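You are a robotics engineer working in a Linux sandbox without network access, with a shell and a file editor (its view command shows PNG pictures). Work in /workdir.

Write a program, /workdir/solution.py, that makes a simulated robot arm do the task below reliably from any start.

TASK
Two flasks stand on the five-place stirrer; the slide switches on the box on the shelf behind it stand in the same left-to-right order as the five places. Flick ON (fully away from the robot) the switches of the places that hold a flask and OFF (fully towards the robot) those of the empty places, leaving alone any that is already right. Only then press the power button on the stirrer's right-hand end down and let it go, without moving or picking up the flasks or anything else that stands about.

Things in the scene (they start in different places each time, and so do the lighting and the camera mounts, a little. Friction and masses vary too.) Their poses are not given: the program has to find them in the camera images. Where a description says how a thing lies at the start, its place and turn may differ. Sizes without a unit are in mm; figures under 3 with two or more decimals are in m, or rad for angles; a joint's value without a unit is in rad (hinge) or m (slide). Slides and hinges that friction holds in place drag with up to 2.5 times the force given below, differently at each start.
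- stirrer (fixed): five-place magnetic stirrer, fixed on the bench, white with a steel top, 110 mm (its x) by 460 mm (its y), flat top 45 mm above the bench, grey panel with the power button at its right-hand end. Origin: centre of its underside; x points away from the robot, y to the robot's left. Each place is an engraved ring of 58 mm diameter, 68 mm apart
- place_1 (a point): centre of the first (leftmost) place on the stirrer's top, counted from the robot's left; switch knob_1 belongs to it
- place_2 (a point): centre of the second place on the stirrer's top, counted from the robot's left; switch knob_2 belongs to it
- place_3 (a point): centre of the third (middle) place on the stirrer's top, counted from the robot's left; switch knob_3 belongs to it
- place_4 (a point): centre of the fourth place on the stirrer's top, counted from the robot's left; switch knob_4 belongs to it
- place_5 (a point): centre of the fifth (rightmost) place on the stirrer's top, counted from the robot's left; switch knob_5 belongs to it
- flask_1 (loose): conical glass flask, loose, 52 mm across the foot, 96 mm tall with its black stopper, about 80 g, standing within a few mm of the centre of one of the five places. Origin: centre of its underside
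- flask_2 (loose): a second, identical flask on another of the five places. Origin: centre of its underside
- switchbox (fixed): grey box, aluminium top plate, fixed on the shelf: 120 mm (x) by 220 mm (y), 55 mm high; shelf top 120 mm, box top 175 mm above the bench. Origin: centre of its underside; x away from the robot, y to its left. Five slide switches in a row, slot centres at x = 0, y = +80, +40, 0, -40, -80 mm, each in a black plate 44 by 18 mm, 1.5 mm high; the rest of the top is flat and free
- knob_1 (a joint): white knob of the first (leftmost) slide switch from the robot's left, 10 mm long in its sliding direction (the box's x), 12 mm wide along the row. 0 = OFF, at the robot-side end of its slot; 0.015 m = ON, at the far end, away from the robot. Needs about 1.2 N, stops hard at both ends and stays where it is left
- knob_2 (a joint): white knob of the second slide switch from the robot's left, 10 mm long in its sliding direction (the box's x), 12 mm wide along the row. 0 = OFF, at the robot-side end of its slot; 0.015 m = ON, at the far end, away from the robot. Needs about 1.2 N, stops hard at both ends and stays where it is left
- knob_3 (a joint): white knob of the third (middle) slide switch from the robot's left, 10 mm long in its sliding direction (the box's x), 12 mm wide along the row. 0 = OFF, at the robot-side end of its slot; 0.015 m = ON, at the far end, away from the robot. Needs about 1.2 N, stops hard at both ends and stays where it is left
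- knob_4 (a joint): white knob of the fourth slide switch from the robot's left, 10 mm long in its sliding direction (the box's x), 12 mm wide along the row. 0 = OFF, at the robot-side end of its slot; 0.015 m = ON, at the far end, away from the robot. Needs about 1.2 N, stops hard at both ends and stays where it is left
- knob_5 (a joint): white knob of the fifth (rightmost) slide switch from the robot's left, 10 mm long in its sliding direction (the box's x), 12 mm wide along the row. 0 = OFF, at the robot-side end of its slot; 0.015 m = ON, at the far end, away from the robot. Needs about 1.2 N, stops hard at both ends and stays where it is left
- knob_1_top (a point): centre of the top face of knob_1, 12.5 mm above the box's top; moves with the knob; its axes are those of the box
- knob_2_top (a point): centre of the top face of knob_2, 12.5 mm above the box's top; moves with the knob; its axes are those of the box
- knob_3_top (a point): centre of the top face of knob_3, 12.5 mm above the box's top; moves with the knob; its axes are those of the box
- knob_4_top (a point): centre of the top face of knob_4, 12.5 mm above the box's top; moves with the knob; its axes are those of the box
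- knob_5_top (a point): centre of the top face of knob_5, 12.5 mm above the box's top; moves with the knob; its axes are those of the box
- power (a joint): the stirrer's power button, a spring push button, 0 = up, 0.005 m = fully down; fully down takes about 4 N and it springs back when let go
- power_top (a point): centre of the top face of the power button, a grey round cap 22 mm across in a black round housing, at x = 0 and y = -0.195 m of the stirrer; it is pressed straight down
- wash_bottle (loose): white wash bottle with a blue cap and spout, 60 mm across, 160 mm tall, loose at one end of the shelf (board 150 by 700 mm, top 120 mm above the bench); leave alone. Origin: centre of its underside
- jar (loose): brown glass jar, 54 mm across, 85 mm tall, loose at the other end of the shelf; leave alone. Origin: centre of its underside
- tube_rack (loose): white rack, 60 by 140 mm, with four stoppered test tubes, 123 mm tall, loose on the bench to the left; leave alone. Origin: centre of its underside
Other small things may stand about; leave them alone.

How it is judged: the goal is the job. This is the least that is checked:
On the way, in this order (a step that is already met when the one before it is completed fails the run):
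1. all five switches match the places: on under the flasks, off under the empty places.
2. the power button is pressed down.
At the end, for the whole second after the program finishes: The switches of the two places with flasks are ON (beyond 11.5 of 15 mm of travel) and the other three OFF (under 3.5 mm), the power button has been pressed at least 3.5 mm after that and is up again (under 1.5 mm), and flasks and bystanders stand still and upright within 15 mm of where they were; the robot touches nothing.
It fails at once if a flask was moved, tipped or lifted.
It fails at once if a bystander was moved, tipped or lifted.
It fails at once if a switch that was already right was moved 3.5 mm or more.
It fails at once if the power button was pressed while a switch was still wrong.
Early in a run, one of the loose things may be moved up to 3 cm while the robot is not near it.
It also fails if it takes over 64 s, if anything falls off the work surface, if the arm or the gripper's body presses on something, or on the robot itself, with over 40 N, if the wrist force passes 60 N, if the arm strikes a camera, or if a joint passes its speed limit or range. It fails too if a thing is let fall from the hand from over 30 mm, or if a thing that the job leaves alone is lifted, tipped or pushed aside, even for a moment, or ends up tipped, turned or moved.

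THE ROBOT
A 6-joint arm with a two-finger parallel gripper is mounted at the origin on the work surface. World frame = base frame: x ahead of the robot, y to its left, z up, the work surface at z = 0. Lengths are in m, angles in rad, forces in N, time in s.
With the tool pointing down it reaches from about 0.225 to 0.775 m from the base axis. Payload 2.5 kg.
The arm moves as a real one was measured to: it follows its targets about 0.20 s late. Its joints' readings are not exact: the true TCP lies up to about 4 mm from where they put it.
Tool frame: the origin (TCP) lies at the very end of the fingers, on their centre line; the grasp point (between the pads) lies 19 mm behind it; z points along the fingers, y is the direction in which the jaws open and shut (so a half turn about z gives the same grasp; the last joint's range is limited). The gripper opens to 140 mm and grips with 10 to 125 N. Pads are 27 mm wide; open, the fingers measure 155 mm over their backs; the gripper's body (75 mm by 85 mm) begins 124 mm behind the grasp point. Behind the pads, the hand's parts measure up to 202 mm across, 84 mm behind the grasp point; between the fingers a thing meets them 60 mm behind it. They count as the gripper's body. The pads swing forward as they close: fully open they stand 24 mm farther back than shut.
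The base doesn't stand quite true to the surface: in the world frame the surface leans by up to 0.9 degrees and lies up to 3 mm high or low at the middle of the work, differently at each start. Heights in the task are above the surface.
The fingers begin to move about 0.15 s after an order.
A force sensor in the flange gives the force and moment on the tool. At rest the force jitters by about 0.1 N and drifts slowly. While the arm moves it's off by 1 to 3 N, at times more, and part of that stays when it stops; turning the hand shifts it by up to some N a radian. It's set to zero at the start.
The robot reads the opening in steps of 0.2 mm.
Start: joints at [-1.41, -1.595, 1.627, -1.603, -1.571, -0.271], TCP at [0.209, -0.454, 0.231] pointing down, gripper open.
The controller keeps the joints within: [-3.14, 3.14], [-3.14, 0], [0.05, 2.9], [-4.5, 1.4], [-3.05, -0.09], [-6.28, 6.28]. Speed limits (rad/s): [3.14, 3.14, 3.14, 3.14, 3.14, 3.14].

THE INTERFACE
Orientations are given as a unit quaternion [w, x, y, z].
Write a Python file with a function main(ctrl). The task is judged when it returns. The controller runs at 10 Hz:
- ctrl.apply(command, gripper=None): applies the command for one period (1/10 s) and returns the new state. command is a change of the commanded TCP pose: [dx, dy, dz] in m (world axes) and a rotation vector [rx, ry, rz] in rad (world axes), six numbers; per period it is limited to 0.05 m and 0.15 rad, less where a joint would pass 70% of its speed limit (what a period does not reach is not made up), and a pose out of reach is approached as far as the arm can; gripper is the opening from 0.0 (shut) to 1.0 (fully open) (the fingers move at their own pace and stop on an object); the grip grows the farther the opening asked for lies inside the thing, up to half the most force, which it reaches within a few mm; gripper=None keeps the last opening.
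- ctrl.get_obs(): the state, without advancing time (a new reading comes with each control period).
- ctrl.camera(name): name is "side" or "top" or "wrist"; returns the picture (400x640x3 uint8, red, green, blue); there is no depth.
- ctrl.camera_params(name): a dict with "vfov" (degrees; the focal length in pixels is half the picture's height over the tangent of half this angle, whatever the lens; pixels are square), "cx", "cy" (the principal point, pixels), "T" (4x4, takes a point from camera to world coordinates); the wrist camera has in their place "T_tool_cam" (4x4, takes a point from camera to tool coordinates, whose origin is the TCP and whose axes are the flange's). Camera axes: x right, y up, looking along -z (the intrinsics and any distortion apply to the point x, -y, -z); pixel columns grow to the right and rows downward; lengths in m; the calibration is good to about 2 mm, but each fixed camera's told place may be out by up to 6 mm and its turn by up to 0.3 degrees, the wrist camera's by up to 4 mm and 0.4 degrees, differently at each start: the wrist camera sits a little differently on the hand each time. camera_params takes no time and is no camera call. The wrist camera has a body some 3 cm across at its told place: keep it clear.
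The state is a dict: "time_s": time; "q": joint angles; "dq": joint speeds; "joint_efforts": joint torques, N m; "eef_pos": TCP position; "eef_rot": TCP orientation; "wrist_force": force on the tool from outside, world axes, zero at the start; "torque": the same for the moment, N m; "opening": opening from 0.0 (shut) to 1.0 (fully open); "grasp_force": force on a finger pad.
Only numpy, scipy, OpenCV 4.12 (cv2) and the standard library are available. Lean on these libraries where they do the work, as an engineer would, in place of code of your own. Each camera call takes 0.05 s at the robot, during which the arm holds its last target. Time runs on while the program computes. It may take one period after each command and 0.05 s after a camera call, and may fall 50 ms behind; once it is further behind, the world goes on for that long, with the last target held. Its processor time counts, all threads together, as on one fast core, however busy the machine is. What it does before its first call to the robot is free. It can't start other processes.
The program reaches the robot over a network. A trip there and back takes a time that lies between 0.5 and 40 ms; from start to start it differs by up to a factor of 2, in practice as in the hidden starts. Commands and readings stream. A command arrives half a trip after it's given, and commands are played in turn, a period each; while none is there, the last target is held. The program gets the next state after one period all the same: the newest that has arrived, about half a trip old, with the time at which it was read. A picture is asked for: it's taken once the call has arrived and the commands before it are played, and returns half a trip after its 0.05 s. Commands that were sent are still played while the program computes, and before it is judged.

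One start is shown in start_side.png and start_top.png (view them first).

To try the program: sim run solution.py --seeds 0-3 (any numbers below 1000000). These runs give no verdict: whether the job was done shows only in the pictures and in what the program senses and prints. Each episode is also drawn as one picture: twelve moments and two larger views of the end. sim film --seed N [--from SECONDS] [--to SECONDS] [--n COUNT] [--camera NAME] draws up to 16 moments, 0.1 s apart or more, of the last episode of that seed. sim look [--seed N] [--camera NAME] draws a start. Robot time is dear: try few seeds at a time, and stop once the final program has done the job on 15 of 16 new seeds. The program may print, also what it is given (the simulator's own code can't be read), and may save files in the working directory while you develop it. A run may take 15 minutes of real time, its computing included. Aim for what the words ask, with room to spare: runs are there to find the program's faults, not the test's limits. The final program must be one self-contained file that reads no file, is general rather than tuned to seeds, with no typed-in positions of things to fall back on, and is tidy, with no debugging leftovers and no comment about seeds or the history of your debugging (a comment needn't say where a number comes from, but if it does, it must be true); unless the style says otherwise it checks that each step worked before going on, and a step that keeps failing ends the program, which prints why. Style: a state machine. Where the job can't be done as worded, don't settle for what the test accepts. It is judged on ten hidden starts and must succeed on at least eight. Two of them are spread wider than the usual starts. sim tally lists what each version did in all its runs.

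View /workdir/start_side.png

View /workdir/start_top.png

```bash
cd /workdir; ls -la; sim --help; sim run --help; sim look --help; sim film --help; nproc; python3 -V
```

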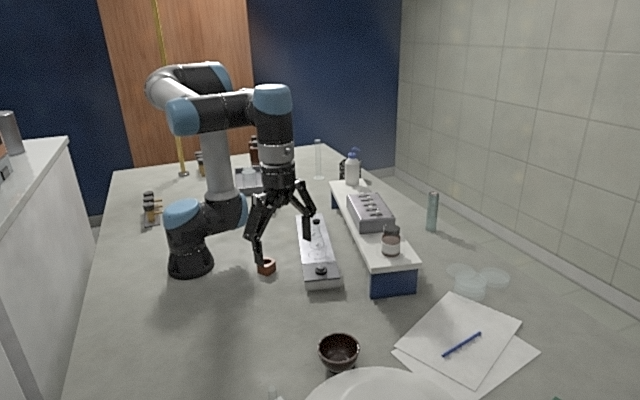

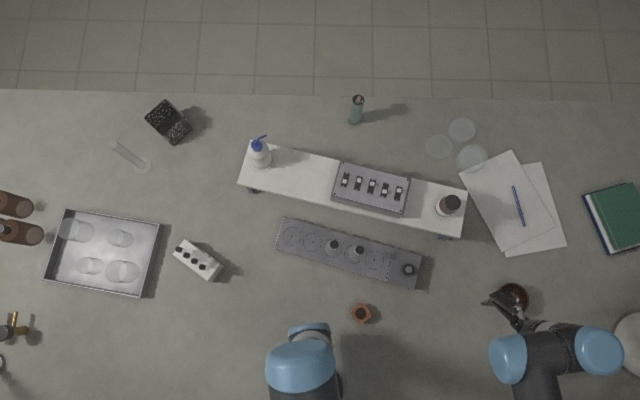

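```text
total 656
drwxr-xr-x  3 agent agent   4096 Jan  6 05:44 .
drwxr-xr-x 23 root  root    4096 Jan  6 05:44 ..
drwxr-xr-x  2 agent agent   4096 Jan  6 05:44 pics
-rw-r--r--  1 agent agent 353874 Jan  1  1970 start_side.png
-rw-r--r--  1 agent agent 302209 Jan  1  1970 start_top.png
usage: sim [-h] {run,look,film,tally} ...

positional arguments:
  {run,look,film,tally}

options:
  -h, --help            show this help message and exit
usage: sim run [-h] [--seeds SEEDS] [--film] program

positional arguments:
  program

options:
  -h, --help     show this help message and exit
  --seeds SEEDS
  --film
usage: sim look [-h] [--seed SEED] [--camera CAMERA]

options:
  -h, --help       show this help message and exit
  --seed SEED
  --camera CAMERA
usage: sim film [-h] [--seed SEED] [--from START] [--to STOP] [--n N]
                [--camera CAMERA]

options:
  -h, --help       show this help message and exit
  --seed SEED
  --from START
  --to STOP
  --n N
  --camera CAMERA
4
Python 3.13.15
```

```bash
cd /workdir; for s in 0 1 2 3 4 5 6 7 8 9 10 11; do sim look --seed $s --camera top; done; sim look --seed 0 --camera wrist; ls pics; sim tally; python3 -c "import cv2,scipy,numpy;print(cv2.__version__,scipy.__version__,numpy.__version__)"
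```

```text
picture: /workdir/pics/look_1.png
picture: /workdir/pics/look_2.png
picture: /workdir/pics/look_3.png
picture: /workdir/pics/look_4.png
picture: /workdir/pics/look_5.png
picture: /workdir/pics/look_6.png
picture: /workdir/pics/look_7.png
picture: /workdir/pics/look_8.png
picture: /workdir/pics/look_9.png
picture: /workdir/pics/look_10.png
picture: /workdir/pics/look_11.png
picture: /workdir/pics/look_12.png
picture: /workdir/pics/look_13.png
look_1.png
look_10.png
look_11.png
look_12.png
look_13.png
look_2.png
look_3.png
look_4.png
look_5.png
look_6.png
look_7.png
look_8.png
look_9.png
no runs yet
4.12.0 1.16.1 2.3.5
```

```bash
cd /workdir; python3 -c "
import cv2,numpy as np
im=[cv2.imread(f'pics/look_{i}.png') for i in range(1,13)]
print(im[0].shape)
cv2.imwrite('m.png',np.vstack([np.hstack(im[i:i+3]) for i in range(0,12,3)]))"
```

View /workdir/m.png

View /workdir/pics/look_13.png

```text
(400, 640, 3)
```

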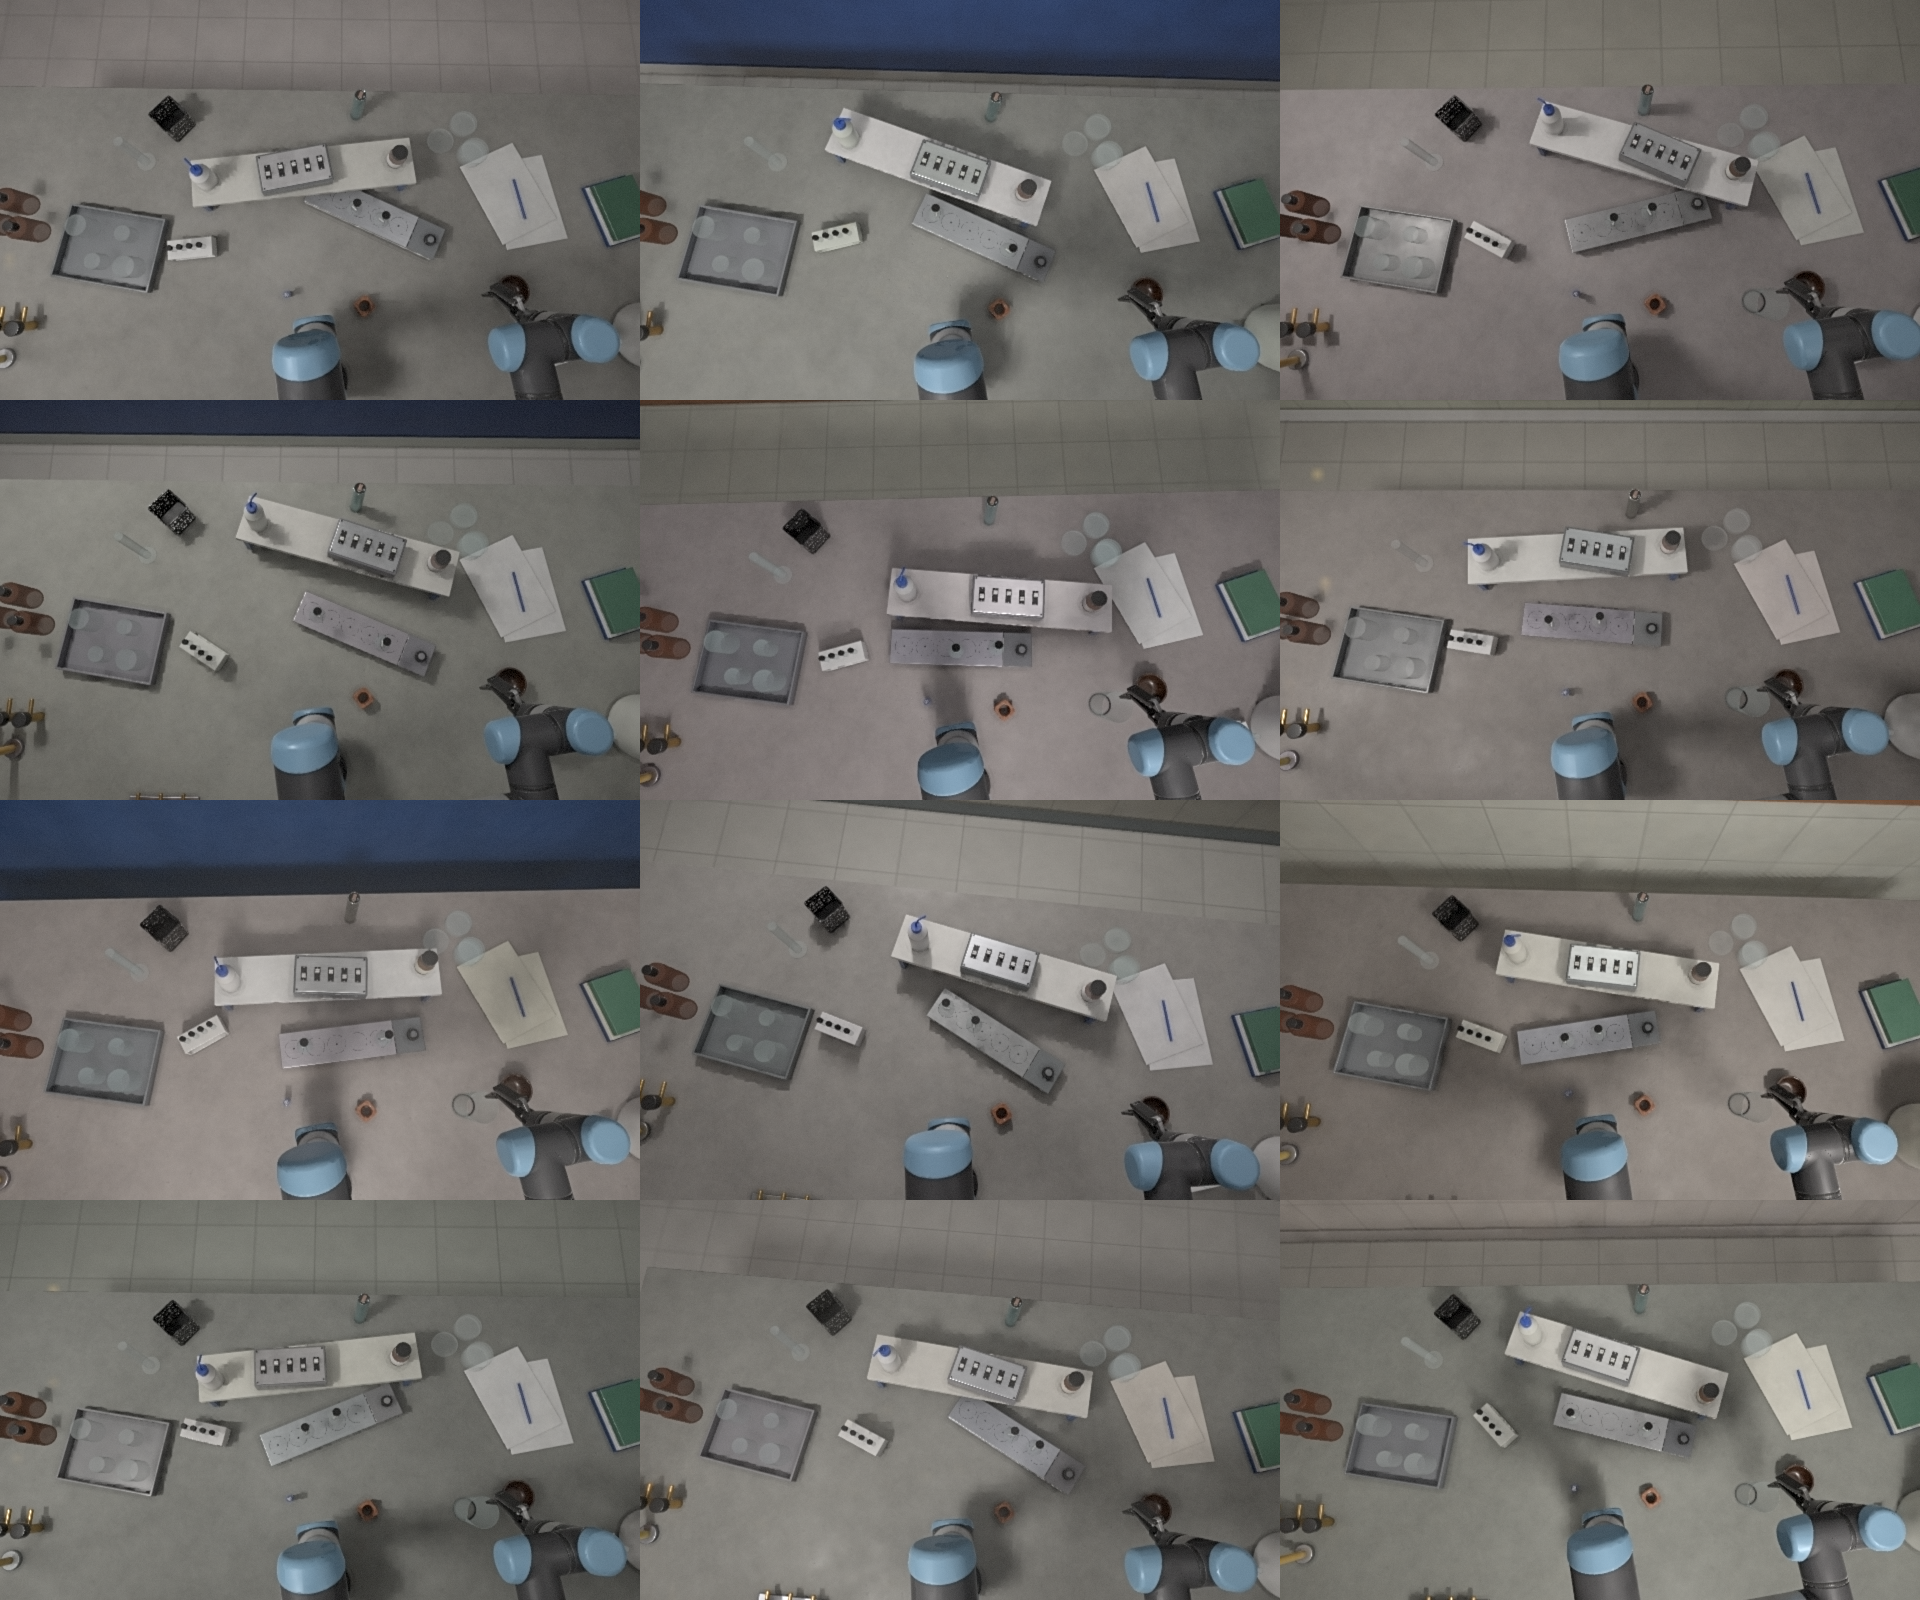

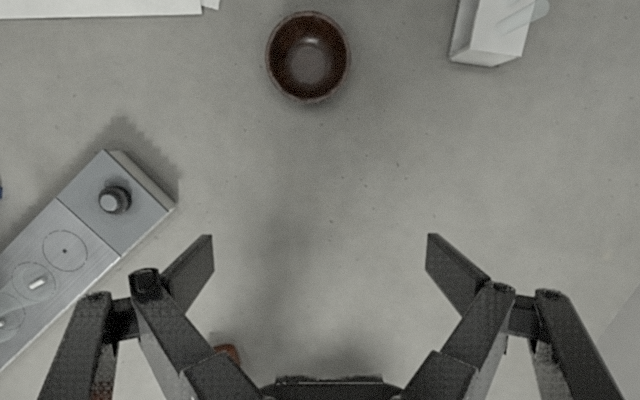

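```bash
cd /workdir; mkdir -p d; cat > p0.py <<'E'
import numpy as np, cv2, pickle
def main(ctrl):
    np.set_printoptions(precision=4,suppress=True)
    for n in ('side','top','wrist'): print(n, ctrl.camera_params(n))
    print(ctrl.get_obs())
E
sim run p0.py --seeds 0
```

```text
seed 0: ran (1.3 s)
  peaks (forces smoothed over 0.04 s; joint_speed as a share of its limit): {'wrist_N': 0.03, 'joint_speed': 0.0}
  printed:
    side {'vfov': 52.38952724496867, 'cx': 326.8116876942346, 'cy': 202.02064852412724, 'T': array([[ 0.9231,  0.1623, -0.3487, -0.0008],
           [-0.3843,  0.3492, -0.8546, -1.2803],
           [-0.017 ,  0.9229,  0.3847,  0.7173],
           [ 0.    ,  0.    ,  0.    ,  1.    ]])}
    top {'vfov': 53.81535809552815, 'cx': 316.43109361539507, 'cy': 205.3557648908115, 'T': array([[ 0.0109,  0.9819, -0.1893,  0.3001],
           [-0.9999,  0.0093, -0.0093,  0.0148],
           [-0.0074,  0.1894,  0.9819,  1.3204],
           [ 0.    ,  0.    ,  0.    ,  1.    ]])}
    wrist {'vfov': 64.0128346936705, 'cx': 314.15258290337135, 'cy': 204.0473031151359, 'T_tool_cam': array([[ 0.0005,  0.9725,  0.2329,  0.0783],
           [ 1.    , -0.0007,  0.0009, -0.0026],
           [ 0.001 ,  0.2329, -0.9725, -0.2239],
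           [ 0.    ,  0.    ,  0.    ,  1.    ]])}
    {'time_s': 0.0, 'q': array([-1.4103, -1.5945,  1.6272, -1.6035, -1.5708, -0.2714]), 'dq': array([ 0.    , -0.0003, -0.    , -0.0009, -0.0007, -0.0001]), 'joint_efforts': array([ -0.1504, -22.4144, -23.7172,  -2.6463,  -0.0095,   0.0016]), 'eef_pos': array([ 0.2092, -0.4541,  0.2312]), 'eef_rot': array([-0.    ,  0.8422, -0.5392, -0.    ]), 'wrist_force': array([0., 0., 0.]), 'torque': array([-0.    , -0.0007,  0.0004]), 'grasp_force': 0.0, 'opening': 1.0006857142857142}
1 run
```

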